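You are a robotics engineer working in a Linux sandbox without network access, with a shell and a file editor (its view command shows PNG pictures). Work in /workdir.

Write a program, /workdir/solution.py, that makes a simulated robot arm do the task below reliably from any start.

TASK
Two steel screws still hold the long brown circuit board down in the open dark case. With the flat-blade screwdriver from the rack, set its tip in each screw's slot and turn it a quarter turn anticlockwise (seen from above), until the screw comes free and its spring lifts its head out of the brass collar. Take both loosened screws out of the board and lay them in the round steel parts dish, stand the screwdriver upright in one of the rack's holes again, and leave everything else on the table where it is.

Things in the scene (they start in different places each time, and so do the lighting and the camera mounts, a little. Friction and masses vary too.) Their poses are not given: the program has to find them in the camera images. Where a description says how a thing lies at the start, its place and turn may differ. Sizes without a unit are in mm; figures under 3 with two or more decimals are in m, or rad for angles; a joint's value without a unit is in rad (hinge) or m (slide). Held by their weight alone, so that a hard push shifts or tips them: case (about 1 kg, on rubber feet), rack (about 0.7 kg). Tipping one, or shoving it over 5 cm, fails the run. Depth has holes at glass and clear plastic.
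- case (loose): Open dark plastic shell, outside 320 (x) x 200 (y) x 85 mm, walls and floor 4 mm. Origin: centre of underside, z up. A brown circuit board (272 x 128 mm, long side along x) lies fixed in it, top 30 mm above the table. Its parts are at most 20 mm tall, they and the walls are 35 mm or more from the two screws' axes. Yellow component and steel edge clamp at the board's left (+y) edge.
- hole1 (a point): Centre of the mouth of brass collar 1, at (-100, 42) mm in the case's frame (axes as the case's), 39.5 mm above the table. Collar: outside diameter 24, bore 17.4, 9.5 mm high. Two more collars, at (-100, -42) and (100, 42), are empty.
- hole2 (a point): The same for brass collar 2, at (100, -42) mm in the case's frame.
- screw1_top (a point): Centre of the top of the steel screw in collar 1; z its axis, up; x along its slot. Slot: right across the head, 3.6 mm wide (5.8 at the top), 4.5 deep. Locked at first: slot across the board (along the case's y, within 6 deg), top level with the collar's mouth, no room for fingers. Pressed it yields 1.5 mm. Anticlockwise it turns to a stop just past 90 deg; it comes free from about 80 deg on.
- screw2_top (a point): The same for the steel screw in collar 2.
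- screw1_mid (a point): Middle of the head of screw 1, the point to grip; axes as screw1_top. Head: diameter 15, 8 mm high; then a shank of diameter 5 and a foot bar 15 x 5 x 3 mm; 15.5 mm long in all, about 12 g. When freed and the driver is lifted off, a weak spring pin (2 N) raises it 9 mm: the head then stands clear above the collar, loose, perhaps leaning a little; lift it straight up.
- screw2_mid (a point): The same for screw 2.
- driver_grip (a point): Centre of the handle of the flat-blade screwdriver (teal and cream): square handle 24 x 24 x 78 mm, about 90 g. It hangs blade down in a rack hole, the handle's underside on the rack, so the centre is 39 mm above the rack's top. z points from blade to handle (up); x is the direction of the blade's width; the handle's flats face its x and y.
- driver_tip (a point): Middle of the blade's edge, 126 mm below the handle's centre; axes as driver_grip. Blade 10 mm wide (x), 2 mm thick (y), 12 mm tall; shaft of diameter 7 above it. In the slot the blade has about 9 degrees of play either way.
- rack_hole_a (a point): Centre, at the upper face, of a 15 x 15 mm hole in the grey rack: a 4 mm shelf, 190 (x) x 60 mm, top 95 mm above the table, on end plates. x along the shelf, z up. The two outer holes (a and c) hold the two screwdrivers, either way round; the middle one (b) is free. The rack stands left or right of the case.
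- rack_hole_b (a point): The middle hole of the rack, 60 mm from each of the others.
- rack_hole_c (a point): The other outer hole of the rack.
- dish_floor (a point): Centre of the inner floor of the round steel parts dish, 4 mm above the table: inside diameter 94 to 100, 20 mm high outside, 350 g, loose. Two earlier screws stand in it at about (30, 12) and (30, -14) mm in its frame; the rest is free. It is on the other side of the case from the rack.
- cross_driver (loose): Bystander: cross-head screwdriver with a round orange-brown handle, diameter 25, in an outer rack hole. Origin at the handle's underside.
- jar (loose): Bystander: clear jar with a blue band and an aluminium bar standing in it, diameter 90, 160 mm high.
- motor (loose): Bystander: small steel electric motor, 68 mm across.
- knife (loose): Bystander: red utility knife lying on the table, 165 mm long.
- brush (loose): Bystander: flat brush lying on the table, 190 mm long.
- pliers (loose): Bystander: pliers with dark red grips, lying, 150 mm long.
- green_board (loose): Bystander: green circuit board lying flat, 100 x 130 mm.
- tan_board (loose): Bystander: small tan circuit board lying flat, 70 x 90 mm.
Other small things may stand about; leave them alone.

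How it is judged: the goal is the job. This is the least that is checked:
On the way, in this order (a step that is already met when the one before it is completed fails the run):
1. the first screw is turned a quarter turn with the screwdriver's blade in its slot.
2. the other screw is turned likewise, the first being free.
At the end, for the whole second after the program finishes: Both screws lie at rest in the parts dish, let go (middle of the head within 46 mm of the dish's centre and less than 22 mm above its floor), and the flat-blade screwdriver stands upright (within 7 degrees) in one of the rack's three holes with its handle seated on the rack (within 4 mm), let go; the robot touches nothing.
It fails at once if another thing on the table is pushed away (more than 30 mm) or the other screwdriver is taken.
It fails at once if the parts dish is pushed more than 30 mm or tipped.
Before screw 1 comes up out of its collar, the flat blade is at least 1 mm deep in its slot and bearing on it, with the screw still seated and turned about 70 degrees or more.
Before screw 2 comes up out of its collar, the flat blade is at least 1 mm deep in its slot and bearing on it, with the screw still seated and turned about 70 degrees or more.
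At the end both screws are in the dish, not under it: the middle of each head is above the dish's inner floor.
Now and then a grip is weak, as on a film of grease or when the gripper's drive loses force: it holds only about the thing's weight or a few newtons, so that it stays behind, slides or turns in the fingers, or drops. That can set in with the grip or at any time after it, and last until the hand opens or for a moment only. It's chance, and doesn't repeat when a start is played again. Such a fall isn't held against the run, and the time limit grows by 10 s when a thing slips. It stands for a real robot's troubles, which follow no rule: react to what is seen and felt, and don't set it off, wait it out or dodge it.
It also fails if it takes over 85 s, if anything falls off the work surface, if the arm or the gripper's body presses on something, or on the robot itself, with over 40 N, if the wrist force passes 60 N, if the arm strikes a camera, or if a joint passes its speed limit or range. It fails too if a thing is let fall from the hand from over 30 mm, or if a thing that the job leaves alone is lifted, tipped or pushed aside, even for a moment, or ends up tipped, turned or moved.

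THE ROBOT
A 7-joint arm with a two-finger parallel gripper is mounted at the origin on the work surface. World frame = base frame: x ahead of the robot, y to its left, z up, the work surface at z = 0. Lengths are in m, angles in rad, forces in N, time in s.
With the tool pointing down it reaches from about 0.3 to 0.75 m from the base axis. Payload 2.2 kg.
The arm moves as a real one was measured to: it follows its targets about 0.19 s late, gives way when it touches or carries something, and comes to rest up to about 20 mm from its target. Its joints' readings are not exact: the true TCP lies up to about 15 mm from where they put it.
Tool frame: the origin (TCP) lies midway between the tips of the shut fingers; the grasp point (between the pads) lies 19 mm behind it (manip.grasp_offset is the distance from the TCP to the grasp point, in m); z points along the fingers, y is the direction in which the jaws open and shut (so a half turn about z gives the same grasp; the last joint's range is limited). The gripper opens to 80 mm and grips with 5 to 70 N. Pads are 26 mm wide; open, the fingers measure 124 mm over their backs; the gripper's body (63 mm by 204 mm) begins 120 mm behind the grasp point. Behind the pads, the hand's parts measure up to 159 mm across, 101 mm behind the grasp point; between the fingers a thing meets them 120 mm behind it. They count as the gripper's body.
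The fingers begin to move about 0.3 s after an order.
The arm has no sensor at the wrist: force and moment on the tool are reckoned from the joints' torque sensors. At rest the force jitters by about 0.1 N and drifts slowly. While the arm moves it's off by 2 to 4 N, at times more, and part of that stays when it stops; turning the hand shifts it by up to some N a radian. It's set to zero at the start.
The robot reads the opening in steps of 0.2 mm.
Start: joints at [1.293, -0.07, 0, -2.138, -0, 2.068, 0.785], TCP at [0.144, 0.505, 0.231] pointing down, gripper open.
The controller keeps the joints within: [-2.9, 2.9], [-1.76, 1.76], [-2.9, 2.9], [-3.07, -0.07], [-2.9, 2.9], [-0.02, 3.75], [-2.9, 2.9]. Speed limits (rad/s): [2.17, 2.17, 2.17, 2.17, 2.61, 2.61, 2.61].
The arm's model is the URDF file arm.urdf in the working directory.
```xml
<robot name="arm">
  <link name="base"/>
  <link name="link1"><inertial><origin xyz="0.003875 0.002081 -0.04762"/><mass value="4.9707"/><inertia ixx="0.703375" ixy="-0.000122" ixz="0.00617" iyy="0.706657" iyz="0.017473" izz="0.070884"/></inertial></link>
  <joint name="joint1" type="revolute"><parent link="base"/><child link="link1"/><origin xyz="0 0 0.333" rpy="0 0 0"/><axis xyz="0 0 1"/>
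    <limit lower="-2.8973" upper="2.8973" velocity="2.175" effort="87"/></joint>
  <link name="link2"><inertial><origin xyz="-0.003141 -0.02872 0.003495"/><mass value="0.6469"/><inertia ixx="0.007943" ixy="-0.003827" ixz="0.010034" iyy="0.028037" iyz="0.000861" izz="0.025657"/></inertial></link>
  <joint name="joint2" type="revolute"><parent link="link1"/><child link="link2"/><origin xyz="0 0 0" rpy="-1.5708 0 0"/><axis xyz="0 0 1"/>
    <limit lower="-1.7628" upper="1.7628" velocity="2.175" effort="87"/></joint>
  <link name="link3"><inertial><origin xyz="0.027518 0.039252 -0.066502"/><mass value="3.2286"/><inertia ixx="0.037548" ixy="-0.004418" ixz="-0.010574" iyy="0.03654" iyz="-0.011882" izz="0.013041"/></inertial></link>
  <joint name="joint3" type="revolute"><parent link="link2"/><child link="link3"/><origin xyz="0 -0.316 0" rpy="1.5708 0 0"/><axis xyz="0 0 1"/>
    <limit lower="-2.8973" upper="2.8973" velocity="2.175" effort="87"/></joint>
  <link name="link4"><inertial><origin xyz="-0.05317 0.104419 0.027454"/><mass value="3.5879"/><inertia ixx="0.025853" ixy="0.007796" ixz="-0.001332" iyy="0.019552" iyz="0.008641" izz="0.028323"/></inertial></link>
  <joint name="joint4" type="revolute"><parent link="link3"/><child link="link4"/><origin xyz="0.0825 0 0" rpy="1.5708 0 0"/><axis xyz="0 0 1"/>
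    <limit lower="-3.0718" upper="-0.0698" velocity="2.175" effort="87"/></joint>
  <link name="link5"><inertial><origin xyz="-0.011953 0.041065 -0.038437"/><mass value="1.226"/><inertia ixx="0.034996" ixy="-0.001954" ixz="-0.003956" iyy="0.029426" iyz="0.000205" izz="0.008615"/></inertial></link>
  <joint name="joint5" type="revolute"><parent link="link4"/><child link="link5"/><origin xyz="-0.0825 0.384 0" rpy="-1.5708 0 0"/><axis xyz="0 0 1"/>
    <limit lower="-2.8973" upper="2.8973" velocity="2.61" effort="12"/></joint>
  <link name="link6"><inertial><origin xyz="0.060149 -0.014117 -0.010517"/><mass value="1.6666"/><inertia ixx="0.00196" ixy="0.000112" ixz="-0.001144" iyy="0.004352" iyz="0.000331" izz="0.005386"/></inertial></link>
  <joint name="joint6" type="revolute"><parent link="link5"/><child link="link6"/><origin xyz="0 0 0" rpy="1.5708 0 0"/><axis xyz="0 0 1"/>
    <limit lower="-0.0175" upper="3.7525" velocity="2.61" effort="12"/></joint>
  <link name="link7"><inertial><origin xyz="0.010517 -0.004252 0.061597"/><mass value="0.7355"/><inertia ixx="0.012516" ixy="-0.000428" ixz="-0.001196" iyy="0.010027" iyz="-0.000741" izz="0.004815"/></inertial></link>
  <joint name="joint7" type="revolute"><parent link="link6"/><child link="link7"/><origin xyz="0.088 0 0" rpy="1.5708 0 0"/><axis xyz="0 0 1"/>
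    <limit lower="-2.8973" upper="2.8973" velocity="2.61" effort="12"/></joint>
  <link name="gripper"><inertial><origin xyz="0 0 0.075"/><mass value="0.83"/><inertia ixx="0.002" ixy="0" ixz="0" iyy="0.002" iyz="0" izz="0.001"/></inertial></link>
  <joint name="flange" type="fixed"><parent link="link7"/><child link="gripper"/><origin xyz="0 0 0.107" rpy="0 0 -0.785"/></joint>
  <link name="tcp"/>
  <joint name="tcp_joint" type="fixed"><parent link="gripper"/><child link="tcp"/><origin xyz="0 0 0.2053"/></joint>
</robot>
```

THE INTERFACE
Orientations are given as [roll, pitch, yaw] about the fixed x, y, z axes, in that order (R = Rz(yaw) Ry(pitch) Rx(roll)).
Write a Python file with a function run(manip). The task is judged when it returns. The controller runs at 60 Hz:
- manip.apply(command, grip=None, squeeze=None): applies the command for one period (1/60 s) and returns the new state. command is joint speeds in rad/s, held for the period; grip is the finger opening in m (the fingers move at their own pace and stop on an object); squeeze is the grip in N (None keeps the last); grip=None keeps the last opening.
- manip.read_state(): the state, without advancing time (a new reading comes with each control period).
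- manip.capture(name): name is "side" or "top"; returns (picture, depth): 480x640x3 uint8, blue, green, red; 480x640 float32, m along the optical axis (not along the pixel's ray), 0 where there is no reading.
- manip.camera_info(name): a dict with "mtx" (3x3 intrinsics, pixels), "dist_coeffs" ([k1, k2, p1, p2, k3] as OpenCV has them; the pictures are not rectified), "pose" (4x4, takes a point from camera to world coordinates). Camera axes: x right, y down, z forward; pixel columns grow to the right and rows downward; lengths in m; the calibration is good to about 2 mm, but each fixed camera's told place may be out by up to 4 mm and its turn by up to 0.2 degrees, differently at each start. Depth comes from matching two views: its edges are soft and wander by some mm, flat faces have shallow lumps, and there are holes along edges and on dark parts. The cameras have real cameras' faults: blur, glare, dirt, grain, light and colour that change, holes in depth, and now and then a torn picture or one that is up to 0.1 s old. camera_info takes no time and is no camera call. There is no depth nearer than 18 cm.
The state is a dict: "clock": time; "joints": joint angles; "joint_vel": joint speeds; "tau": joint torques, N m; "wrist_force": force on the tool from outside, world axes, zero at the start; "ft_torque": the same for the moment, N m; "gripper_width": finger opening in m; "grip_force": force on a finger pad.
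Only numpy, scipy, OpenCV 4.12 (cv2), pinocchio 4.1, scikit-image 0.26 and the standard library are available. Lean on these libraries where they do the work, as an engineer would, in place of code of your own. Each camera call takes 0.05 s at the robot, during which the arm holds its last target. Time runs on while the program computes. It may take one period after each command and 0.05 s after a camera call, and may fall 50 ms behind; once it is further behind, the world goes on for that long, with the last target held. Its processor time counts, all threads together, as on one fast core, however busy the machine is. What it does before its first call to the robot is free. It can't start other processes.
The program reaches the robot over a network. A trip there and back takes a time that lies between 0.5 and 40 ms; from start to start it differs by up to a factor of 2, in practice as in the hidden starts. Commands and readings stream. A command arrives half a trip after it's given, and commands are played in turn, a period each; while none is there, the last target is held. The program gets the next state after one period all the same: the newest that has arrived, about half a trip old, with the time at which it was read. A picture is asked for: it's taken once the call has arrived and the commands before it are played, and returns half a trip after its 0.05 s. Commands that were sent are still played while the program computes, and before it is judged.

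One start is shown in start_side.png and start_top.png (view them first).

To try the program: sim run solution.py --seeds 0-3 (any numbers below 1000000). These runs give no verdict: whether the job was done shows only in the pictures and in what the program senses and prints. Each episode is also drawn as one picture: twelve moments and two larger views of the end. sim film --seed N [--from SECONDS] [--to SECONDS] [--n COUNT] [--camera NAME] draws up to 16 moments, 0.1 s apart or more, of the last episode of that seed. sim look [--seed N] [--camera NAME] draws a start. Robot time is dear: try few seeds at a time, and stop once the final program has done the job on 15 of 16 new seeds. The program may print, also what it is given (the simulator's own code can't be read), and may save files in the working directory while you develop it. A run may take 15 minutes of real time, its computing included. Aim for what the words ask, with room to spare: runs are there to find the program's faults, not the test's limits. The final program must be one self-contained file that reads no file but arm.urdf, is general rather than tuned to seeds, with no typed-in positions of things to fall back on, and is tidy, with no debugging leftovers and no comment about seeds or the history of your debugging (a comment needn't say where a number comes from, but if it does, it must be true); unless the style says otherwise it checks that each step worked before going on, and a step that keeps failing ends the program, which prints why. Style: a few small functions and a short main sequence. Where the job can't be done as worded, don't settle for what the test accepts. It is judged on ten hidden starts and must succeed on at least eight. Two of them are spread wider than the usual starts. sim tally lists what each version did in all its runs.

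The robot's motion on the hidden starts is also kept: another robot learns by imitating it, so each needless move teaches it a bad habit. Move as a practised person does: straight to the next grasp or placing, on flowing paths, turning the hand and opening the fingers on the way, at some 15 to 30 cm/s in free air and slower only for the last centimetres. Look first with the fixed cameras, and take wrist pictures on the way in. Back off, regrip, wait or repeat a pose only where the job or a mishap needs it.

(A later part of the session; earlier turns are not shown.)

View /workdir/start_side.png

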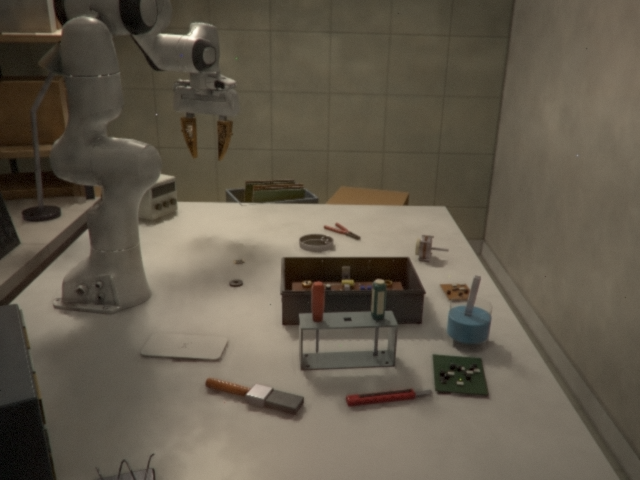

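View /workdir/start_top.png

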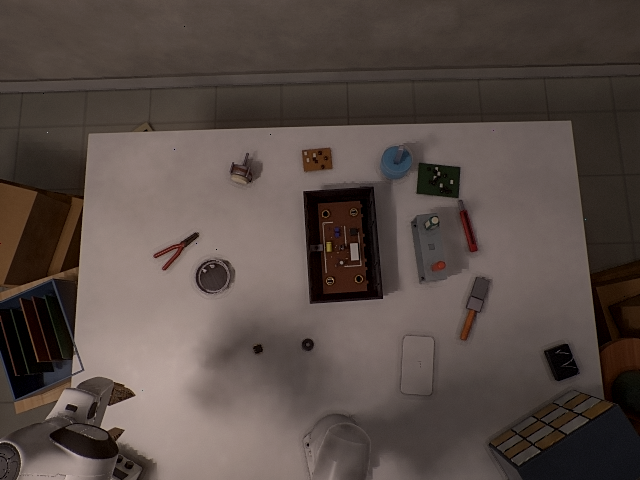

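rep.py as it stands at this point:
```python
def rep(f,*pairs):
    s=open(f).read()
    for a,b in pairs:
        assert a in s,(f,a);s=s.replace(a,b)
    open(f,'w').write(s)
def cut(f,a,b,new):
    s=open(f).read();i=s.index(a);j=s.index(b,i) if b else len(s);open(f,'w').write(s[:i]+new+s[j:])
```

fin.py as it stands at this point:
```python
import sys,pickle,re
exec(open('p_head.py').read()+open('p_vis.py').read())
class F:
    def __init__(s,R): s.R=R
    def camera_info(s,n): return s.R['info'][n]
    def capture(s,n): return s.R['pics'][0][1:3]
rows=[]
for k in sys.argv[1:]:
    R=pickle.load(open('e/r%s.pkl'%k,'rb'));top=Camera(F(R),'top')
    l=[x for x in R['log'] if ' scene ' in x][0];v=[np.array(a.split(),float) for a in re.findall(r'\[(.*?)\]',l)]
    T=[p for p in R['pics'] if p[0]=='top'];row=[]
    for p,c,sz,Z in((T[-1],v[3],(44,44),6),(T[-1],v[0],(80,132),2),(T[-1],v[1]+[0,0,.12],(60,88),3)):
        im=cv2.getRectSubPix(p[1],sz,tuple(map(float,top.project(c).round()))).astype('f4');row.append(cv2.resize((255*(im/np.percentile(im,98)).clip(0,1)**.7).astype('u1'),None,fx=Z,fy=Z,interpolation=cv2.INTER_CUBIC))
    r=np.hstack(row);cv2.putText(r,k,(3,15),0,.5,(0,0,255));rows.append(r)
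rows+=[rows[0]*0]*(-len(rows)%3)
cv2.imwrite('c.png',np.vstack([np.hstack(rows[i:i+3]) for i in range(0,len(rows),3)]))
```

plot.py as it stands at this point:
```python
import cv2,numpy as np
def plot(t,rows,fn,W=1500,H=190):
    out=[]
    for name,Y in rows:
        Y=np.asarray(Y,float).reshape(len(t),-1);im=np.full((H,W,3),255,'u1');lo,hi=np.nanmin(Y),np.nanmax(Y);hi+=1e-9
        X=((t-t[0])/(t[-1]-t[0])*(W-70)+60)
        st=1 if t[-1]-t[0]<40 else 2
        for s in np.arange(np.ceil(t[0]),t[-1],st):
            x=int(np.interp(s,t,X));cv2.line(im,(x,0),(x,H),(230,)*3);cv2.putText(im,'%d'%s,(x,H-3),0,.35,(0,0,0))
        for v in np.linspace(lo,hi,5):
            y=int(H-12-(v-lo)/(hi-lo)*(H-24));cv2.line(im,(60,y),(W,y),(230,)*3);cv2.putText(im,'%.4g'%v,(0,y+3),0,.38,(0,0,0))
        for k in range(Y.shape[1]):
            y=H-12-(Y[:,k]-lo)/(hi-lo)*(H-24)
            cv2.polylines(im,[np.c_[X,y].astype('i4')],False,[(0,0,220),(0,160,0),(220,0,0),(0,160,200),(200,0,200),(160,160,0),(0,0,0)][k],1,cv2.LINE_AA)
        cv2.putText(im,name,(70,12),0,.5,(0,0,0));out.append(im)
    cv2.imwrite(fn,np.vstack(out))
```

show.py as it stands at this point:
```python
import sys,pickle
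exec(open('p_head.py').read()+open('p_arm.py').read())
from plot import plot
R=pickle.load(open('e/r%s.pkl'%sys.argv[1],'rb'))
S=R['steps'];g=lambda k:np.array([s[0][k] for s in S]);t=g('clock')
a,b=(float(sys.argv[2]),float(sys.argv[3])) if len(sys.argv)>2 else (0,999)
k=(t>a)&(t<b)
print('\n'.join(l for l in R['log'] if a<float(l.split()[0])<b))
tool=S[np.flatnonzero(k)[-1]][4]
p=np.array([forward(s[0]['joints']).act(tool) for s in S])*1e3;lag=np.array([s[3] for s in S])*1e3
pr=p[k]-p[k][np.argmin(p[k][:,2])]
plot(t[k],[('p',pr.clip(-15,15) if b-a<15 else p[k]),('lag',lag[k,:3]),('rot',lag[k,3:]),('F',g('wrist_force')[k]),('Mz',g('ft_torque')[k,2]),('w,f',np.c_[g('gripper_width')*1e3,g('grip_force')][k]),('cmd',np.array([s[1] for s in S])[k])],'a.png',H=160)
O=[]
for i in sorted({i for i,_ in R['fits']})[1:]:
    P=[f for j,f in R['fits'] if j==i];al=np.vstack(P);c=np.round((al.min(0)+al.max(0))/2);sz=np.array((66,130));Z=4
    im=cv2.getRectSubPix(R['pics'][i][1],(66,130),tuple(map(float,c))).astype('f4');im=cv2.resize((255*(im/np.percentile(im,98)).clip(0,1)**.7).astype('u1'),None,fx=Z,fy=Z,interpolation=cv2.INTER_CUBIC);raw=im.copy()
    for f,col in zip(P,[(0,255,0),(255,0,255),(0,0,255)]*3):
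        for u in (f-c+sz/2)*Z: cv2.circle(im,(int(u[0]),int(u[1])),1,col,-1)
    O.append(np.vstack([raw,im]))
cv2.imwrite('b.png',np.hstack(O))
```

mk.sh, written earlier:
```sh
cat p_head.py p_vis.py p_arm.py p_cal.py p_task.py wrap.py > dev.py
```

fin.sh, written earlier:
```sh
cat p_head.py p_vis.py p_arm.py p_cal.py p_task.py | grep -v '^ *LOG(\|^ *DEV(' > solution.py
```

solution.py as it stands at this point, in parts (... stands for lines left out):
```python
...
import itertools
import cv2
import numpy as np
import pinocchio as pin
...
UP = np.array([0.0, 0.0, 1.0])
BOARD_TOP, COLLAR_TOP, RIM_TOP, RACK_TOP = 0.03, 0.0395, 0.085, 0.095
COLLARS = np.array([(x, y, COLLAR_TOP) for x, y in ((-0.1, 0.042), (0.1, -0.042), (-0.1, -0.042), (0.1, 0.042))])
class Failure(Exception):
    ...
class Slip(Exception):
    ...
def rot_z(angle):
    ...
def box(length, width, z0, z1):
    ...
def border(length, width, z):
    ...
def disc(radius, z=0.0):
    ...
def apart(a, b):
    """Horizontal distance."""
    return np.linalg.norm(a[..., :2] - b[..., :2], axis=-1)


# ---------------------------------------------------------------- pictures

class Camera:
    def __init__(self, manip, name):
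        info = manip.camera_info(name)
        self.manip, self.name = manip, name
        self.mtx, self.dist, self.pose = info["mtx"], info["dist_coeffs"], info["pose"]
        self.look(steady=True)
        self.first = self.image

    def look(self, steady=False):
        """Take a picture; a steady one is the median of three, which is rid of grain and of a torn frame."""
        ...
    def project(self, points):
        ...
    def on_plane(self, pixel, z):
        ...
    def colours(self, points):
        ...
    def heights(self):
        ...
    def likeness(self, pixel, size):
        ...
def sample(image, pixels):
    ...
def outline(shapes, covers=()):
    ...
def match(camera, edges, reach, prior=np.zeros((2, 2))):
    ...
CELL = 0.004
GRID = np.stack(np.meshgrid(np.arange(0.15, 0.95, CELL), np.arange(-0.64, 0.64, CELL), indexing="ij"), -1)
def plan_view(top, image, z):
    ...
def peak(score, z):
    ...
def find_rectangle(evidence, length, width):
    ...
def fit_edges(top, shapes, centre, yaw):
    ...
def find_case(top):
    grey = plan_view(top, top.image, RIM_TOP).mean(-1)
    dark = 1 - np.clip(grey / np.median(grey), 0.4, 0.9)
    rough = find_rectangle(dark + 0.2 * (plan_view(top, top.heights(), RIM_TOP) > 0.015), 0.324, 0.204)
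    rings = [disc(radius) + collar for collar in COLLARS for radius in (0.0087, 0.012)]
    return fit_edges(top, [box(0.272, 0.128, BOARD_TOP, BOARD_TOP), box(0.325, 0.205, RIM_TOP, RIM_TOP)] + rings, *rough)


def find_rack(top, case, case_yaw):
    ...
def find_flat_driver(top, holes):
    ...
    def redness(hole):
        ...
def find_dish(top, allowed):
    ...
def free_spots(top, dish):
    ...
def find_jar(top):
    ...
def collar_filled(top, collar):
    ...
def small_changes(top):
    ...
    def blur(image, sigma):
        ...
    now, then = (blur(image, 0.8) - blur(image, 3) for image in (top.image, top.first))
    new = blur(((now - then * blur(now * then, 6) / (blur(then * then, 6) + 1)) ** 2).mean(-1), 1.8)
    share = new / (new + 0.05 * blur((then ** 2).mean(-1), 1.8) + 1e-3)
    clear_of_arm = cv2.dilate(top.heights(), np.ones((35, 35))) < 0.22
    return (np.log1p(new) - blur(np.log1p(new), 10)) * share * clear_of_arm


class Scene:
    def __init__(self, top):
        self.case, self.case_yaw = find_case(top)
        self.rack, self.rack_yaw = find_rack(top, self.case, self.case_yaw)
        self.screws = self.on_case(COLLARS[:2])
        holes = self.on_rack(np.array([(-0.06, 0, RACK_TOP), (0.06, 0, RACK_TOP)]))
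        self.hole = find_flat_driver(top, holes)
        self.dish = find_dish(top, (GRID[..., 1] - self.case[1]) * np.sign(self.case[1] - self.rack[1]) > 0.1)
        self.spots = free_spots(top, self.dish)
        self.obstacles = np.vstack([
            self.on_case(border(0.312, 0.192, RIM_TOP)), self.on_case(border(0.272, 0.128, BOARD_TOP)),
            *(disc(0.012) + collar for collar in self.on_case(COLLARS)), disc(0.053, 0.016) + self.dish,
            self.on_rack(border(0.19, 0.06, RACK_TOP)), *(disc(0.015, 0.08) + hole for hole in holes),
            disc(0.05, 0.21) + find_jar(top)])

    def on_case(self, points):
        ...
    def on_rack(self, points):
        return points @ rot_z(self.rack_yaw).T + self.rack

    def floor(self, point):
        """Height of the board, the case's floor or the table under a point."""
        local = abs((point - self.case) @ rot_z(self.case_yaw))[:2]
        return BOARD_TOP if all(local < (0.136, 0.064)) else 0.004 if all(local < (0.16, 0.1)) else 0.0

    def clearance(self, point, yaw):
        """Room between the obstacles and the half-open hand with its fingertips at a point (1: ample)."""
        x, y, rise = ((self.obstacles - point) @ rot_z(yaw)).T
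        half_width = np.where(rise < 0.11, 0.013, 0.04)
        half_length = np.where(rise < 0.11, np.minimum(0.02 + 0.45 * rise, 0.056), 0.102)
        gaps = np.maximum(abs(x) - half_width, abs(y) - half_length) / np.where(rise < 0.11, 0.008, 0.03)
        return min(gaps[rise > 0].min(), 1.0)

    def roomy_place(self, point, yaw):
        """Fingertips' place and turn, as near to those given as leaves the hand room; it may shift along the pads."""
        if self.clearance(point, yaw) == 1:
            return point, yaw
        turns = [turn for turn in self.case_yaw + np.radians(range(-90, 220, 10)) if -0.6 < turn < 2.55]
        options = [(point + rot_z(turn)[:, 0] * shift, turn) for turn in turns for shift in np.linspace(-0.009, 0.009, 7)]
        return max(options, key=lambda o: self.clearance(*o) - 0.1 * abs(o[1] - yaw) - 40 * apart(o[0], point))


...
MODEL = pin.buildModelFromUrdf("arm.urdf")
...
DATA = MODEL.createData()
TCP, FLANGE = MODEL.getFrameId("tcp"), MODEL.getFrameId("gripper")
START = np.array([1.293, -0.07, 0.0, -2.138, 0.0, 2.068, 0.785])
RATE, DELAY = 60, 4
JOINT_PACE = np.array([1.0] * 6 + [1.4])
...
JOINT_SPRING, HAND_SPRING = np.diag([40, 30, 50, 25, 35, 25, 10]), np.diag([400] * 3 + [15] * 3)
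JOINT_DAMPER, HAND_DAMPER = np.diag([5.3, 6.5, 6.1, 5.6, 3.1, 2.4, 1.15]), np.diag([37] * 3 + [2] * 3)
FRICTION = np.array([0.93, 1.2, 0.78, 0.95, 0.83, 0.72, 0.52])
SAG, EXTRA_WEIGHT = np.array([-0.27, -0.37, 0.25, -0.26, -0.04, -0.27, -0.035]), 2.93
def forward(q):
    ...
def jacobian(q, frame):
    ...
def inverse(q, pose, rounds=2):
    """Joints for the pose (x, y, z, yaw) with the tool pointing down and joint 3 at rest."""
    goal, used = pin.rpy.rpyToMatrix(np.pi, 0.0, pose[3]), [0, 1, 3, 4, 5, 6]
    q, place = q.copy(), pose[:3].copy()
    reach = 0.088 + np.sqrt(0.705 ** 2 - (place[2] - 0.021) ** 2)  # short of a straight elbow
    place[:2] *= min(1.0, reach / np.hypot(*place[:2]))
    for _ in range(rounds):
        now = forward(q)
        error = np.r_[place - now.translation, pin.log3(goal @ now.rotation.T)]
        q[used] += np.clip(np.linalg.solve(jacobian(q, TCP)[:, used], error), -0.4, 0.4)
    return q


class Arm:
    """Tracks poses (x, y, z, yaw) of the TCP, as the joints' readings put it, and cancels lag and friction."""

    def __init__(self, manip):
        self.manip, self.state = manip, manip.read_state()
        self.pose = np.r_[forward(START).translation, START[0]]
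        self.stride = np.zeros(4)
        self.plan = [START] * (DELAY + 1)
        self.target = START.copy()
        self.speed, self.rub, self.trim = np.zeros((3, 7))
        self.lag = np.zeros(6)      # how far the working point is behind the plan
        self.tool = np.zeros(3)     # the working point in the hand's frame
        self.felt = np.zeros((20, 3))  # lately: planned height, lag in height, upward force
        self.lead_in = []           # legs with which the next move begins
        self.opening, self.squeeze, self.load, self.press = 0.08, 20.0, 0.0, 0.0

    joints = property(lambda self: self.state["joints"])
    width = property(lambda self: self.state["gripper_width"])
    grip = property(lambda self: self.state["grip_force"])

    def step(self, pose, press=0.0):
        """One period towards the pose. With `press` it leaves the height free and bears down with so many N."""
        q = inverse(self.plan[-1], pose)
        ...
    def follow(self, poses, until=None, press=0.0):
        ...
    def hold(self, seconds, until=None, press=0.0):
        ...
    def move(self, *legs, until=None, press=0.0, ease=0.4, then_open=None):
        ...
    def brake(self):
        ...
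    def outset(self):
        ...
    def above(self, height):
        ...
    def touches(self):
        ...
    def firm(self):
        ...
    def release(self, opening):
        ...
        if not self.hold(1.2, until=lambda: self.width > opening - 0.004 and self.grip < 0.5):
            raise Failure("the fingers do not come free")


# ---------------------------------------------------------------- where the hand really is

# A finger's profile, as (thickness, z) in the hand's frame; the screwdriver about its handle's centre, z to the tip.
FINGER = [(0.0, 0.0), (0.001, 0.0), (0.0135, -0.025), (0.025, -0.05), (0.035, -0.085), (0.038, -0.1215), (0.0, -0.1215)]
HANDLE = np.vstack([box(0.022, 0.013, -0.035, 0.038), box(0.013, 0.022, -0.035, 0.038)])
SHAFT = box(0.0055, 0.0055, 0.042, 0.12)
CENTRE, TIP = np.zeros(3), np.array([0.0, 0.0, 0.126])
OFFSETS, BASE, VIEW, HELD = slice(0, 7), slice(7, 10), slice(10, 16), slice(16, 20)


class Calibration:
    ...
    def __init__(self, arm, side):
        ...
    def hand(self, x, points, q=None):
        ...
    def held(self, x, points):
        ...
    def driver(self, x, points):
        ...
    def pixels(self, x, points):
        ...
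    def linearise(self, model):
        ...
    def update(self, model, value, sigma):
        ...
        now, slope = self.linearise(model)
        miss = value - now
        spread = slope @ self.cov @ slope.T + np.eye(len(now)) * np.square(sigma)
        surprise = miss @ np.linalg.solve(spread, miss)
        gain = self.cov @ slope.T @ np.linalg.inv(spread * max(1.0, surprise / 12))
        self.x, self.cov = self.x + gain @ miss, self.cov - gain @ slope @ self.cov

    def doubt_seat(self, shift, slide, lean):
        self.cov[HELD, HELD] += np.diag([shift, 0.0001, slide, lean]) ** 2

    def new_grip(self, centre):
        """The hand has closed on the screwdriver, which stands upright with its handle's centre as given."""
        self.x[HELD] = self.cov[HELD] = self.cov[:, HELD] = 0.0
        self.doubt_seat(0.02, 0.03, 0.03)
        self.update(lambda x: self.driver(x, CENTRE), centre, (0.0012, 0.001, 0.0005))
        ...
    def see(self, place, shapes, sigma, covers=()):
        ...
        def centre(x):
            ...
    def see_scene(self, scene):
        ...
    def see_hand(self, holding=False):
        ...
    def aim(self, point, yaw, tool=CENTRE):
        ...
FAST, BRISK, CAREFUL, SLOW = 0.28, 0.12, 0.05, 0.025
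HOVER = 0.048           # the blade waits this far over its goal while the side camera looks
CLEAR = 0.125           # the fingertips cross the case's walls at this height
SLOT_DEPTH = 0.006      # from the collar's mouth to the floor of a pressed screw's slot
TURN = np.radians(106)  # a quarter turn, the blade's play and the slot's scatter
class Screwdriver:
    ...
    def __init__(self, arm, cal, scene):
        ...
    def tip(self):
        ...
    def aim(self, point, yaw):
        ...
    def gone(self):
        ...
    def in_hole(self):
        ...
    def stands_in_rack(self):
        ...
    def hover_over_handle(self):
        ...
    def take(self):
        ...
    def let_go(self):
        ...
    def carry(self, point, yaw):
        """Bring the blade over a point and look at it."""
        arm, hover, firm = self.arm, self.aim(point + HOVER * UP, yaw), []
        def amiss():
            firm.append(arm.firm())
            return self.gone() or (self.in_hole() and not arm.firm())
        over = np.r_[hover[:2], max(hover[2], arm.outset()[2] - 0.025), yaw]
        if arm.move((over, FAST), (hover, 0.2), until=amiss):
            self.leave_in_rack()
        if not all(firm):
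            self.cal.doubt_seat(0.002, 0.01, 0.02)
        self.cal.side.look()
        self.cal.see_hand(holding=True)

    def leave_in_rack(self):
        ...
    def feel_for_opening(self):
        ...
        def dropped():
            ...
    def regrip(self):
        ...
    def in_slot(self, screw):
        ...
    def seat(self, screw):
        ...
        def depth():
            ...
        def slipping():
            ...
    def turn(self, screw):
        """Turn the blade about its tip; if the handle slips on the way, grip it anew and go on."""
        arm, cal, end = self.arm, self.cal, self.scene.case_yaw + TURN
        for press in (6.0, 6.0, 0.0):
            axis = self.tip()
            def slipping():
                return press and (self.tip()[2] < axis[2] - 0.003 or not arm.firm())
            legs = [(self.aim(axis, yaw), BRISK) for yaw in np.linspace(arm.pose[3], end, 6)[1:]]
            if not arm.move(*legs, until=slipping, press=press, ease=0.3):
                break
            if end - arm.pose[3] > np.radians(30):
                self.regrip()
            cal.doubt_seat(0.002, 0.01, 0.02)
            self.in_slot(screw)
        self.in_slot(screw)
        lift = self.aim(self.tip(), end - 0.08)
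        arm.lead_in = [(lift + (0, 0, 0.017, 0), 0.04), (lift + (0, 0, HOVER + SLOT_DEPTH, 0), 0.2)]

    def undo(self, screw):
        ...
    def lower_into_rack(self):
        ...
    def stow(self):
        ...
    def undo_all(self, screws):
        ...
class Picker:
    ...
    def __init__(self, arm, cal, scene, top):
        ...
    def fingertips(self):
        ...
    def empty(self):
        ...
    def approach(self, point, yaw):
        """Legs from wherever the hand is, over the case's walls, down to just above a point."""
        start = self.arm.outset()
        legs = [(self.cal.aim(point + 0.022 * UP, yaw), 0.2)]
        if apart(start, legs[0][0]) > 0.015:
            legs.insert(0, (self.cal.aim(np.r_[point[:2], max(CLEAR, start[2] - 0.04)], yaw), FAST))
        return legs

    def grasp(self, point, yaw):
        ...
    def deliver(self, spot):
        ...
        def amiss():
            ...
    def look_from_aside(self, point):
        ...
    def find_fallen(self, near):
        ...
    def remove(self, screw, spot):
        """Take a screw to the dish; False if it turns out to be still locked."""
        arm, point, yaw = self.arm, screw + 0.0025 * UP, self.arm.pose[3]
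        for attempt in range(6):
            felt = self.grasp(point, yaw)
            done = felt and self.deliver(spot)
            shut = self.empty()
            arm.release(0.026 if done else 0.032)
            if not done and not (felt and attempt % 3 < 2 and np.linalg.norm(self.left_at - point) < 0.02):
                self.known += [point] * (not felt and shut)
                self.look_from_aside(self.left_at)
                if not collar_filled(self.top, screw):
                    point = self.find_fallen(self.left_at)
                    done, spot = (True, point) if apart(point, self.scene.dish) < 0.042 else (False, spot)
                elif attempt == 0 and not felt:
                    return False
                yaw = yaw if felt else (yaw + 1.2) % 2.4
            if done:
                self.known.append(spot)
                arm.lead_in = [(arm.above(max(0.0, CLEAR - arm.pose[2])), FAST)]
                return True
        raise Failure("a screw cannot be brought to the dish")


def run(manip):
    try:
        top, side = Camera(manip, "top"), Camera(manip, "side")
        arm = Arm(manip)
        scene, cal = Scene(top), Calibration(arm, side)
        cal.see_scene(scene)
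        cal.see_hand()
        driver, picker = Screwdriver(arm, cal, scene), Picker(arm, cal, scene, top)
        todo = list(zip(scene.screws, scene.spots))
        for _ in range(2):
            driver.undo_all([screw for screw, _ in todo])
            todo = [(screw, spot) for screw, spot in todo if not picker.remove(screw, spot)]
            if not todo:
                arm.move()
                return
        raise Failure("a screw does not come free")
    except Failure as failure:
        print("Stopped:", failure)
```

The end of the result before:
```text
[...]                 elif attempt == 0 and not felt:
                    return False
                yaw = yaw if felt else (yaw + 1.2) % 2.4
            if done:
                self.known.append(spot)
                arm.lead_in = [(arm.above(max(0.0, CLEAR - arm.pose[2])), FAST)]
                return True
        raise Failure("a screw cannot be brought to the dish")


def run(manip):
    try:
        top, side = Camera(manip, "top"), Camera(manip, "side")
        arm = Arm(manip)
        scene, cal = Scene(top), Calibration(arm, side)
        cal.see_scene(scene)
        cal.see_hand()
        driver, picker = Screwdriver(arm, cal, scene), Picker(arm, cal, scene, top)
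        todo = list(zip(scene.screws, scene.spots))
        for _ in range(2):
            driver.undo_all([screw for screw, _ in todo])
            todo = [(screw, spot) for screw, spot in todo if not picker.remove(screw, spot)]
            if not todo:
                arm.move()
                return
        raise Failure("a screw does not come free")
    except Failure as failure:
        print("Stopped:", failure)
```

```bash
cd /workdir; python - <<'E'
from rep import *
rep('p_vis.py',("""    return fit_edges(top, [box(0.272, 0.128, BOARD_TOP, BOARD_TOP), box(0.325, 0.205, RIM_TOP, RIM_TOP)] + rings, *rough)""","""    board, rim = box(0.272, 0.128, BOARD_TOP, BOARD_TOP), box(0.325, 0.205, RIM_TOP, RIM_TOP)
    return fit_edges(top, [board, rim, *rings], *rough)"""),
("for turn in turns for shift in np.linspace(-0.009, 0.009, 7)]","for turn in turns for shift in np.arange(-3, 4) * 0.003]"),
("        self.obstacles = np","        jar = find_jar(top)\n        self.tall = [(max(holes, key=lambda hole: apart(hole, self.hole)), 0.06), (jar, 0.1)]  # and the berth of each\n        self.obstacles = np"),
("disc(0.05, 0.21) + find_jar(top)","disc(0.05, 0.21) + jar"),
("    def clearance(self",'''    def detour(self, start, end):
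        """Poses to pass through so that the way between two poses keeps off the other screwdriver and the jar."""
        way = end - start
        for centre, berth in self.tall:
            share = (centre - start[:3])[:2] @ way[:2] / (way[:2] @ way[:2] + 1e-9)
            nearest = start + share * way
            if 0.1 < share < 0.9 and apart(nearest, centre) < berth:
                return [np.r_[centre[:2] + (nearest[:2] - centre[:2]) * berth / apart(nearest, centre), nearest[2:]]]
        return []

    def clearance(self'''),
("class Scene:\n",'class Scene:\n    """Where things are at the start."""\n\n'),("class Camera:\n",'class Camera:\n    """A fixed camera with its first and its latest picture."""\n\n'))
rep('p_cal.py',("(0.038, -0.1215), (0.0, -0.1215)]","(0.038, -0.1215), (0, -0.1215)]"),("[(0.0, 0.0), (0.001, 0.0)","[(0, 0), (0.001, 0)"),
("    def doubt_seat(self, shift, slide, lean):\n",'    def doubt_seat(self, shift, slide, lean):\n        """The screwdriver may have moved in the fingers by about this much."""\n'))
cut('p_arm.py',"        self.stride = np.zeros(4)","\n    joints = prop",'''        self.stride = np.zeros(4)           # the pose's last change
        self.plan = [START] * (DELAY + 1)   # the joints planned lately
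        self.target = START.copy()          # the controller's own target
        self.speed, self.rub, self.trim = np.zeros((3, 7))  # planned speed, friction torque, integral torque
        self.tool = np.zeros(3)             # the working point in the hand's frame
        self.lag = np.zeros(6)              # how far the working point is behind the plan
        self.felt = np.zeros((20, 3))       # lately: planned height, lag in height, upward force
        self.lead_in = []                   # legs with which the next move begins
        self.opening, self.squeeze, self.load, self.press = 0.08, 20.0, 0.0, 0.0
''')
rep('p_task.py',("        if arm.move((over, FAST), (hover, 0.2), until=amiss):","        legs = [(pose, FAST) for pose in (*self.scene.detour(arm.outset(), over), over)]\n        if arm.move(*legs, (hover, 0.2), until=amiss):"),
("arm, cal, end = self.arm, self.cal, self.scene.case_yaw + TURN","arm, end = self.arm, self.scene.case_yaw + TURN"),("            cal.doubt_seat(0.002, 0.01, 0.02)\n            self.in","            self.cal.doubt_seat(0.002, 0.01, 0.02)\n            self.in"),
("if end - arm.pose[3] > np.radians(30):","if end - arm.pose[3] > np.radians(30):  # later the screw would spring up when the hand opens"),
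("""        start = self.arm.outset()
        legs = [(self.cal.aim(point + 0.022 * UP, yaw), 0.2)]
        if apart(start, legs[0][0]) > 0.015:
            legs.insert(0, (self.cal.aim(np.r_[point[:2], max(CLEAR, start[2] - 0.04)], yaw), FAST))
        return legs
""","""        start, near = self.arm.outset(), self.cal.aim(point + 0.022 * UP, yaw)
        if apart(start, near) < 0.015 and start[2] < near[2]:
            return []
        over = self.cal.aim(np.r_[point[:2], max(CLEAR, start[2] - 0.04)], yaw)
        return [(pose, FAST) for pose in (*self.scene.detour(start, over), over)] + [(near, 0.2)]
"""),
("""            shut = self.empty()
""","""            if not felt and self.empty():
                self.known.append(point)
"""),("                self.known += [point] * (not felt and shut)\n",""),
("""            if not done and not (felt and attempt % 3 < 2 and np.linalg.norm(self.left_at - point) < 0.02):
""","""            stayed = felt and np.linalg.norm(self.left_at - point) < 0.02
            if not done and (not stayed or attempt % 3 == 2):
"""),
("""                    done, spot = (True, point) if apart(point, self.scene.dish) < 0.042 else (False, spot)
""","""                    if apart(point, self.scene.dish) < 0.042:
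                        done, spot = True, point
"""),
("""                arm.move()
""","""                arm.move()  # what is left of the lead-in: up from the dish
                print("Both screws are in the dish and the screwdriver is back in the rack.")
"""))
E
sh mk.sh; sh fin.sh; awk 'length>120' solution.py; cat dev.py inj2.py > dev2.py; sim run dev2.py --seeds 15 | grep -v drawn; sim run dev.py --seeds 18-20 > out.txt; grep -v "drawn" out.txt | sed 's/(forces.*limit)//';  python fin.py $(grep KEY out.txt | awk '{print $2}'); cat > sp.py <<'E'
import sys,pickle
exec(open('p_head.py').read()+open('p_arm.py').read())
from plot import plot
R=pickle.load(open('e/r%s.pkl'%sys.argv[1],'rb'));S=R['steps'];t=np.array([s[0]['clock'] for s in S]);p=np.array([forward(s[0]['joints']).translation for s in S])
v=np.linalg.norm(np.gradient(p,t,axis=0),axis=1)
plot(t,[('speed',v),('z',p[:,2]),('yaw',[s[2][3] for s in S]),('w',[s[0]['gripper_width'] for s in S])],'a.png')
E
python sp.py $(grep KEY out.txt | awk '{print $2}' | head -1)
```

View /workdir/c.png

View /workdir/a.png

```text
seed 15: ran (9.95 s, 0.33 s of it while the program computed)
  peaks (forces smoothed over 0.04 s; joint_speed as a share of its limit): {'wrist_N': 18.29, 'joint_speed': 0.38}
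  printed:
    Stopped: the fingers do not come free
    KEY 3879731
    5.88 took 22.308 49.707
    6.30 WEAK 22.292
    6.70 carry stopped 26.052 0.000 [  1.025  -0.761 -28.665]
    7.07 lowered [  5.538  -2.691 -37.191]
    7.12 like 0.982
1 run
seed 18: ran (40.2 s, 0.42 s of it while the program computed)
  peaks : {'wrist_N': 7.04, 'joint_speed': 0.59}
  printed:
    Both screws are in the dish and the screwdriver is back in the rack.
    KEY 3896966
    5.58 took 22.620 48.867
    10.13 pressed True False [ 0.631  0.464 -5.701]
    11.77 turned 106.295 [-0.147 -0.281 -5.897]
    15.69 pressed True False [ 0.802 -0.388 -4.932]
    17.32 turned 106.288 [-0.994 -0.459 -5.501]
    22.26 lowered [  0.638  -0.413 -87.275]
    26.32 grasp False 11.856 6.001 [-0.012  0.428  0.545] 1.377
    28.93 deliver False 12.324 3.650 [ 0.181 -0.136  0.46 ] 1.377
    32.36 grasp False 11.856 6.000 [ 0.118 -0.472  0.264] 1.377
    35.56 deliver False 12.324 3.653 [-0.013  0.588  0.688] 1.377
    36.54 DONE
seed 19: ran (40.93 s, 0.42 s of it while the program computed)
  peaks : {'wrist_N': 8.71, 'joint_speed': 0.66}
  printed:
    Both screws are in the dish and the screwdriver is back in the rack.
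    KEY 3800277
    5.97 took 21.996 49.740
    10.90 pressed True False [ 0.904  0.614 -6.337]
    12.53 turned 106.315 [-1.049 -0.213 -6.443]
    16.36 pressed True False [ 0.45   0.314 -5.501]
    17.99 turned 106.288 [-1.531 -0.228 -5.689]
    23.18 lowered [  0.885  -0.815 -87.059]
    27.77 grasp False 11.544 6.000 [-0.176  0.305  0.565] 1.622
    30.32 deliver False 12.012 3.858 [ 0.163 -0.01   0.293] 1.622
    33.38 grasp False 11.700 6.000 [ 0.052 -0.355  0.143] 1.622
    36.14 deliver False 12.012 3.834 [0.104 0.49  0.599] 1.622
    37.12 DONE
seed 20: ran (37.6 s, 0.41 s of it while the program computed)
  peaks : {'wrist_N': 9.0, 'joint_speed': 0.56}
  printed:
    Both screws are in the dish and the screwdriver is back in the rack.
    KEY 3584844
    4.40 took 22.152 49.606
    8.52 pressed True False [ 1.247 -0.272 -6.487]
    10.15 turned 106.330 [-0.499  0.134 -6.522]
    14.07 pressed True False [ 0.398 -0.5   -5.311]
    15.71 turned 106.292 [-2.066 -0.161 -5.713]
    20.91 lowered [  0.636  -0.041 -87.092]
    24.82 grasp False 11.700 6.000 [-0.013 -0.483  0.553] 1.694
    27.52 deliver False 12.168 3.743 [0.286 0.047 0.571] 1.694
    30.49 grasp False 12.168 6.000 [0.149 0.047 0.293] 2.282
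    33.26 deliver False 12.636 3.181 [ 0.299 -0.549  0.719] 2.282
    34.24 DONE
3 run
```

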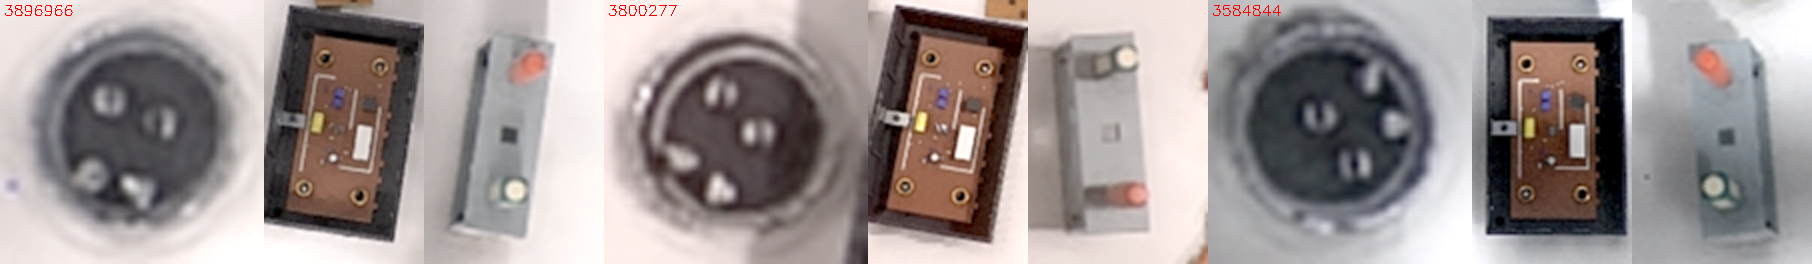

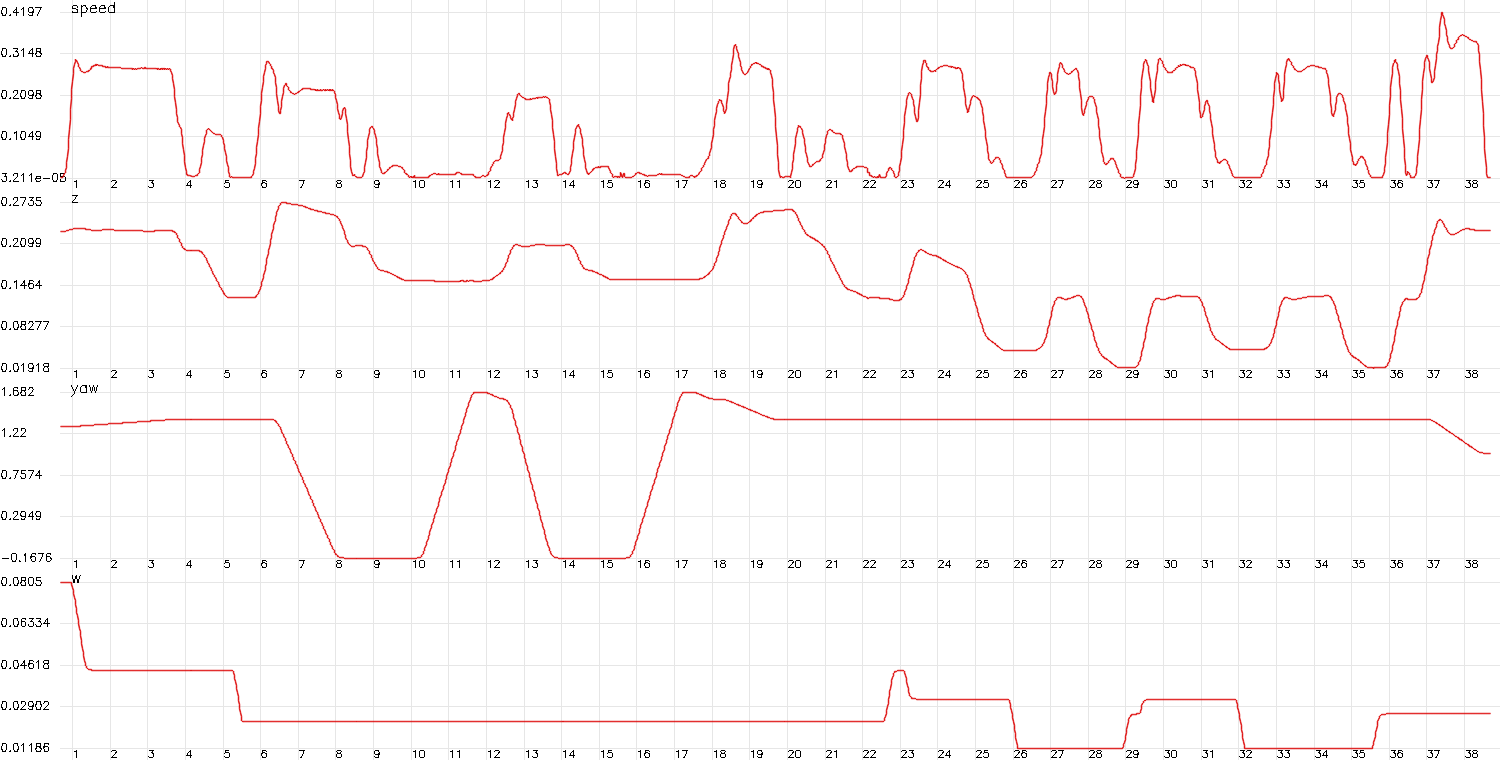

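```bash
cd /workdir; python show.py 3879731 5.5 9
```

View /workdir/a.png

```text
5.88 took 22.308 49.707
5.88 upd [ 0.085  0.249 10.113] [ 3.68  20.129 30.059] 0.117
5.88 upd [-0.716] [3.952] 0.033
6.30 WEAK 22.292
6.70 carry stopped 26.052 0.000 [  1.025  -0.761 -28.665]
7.07 lowered [  5.538  -2.691 -37.191]
7.12 like 0.982
```

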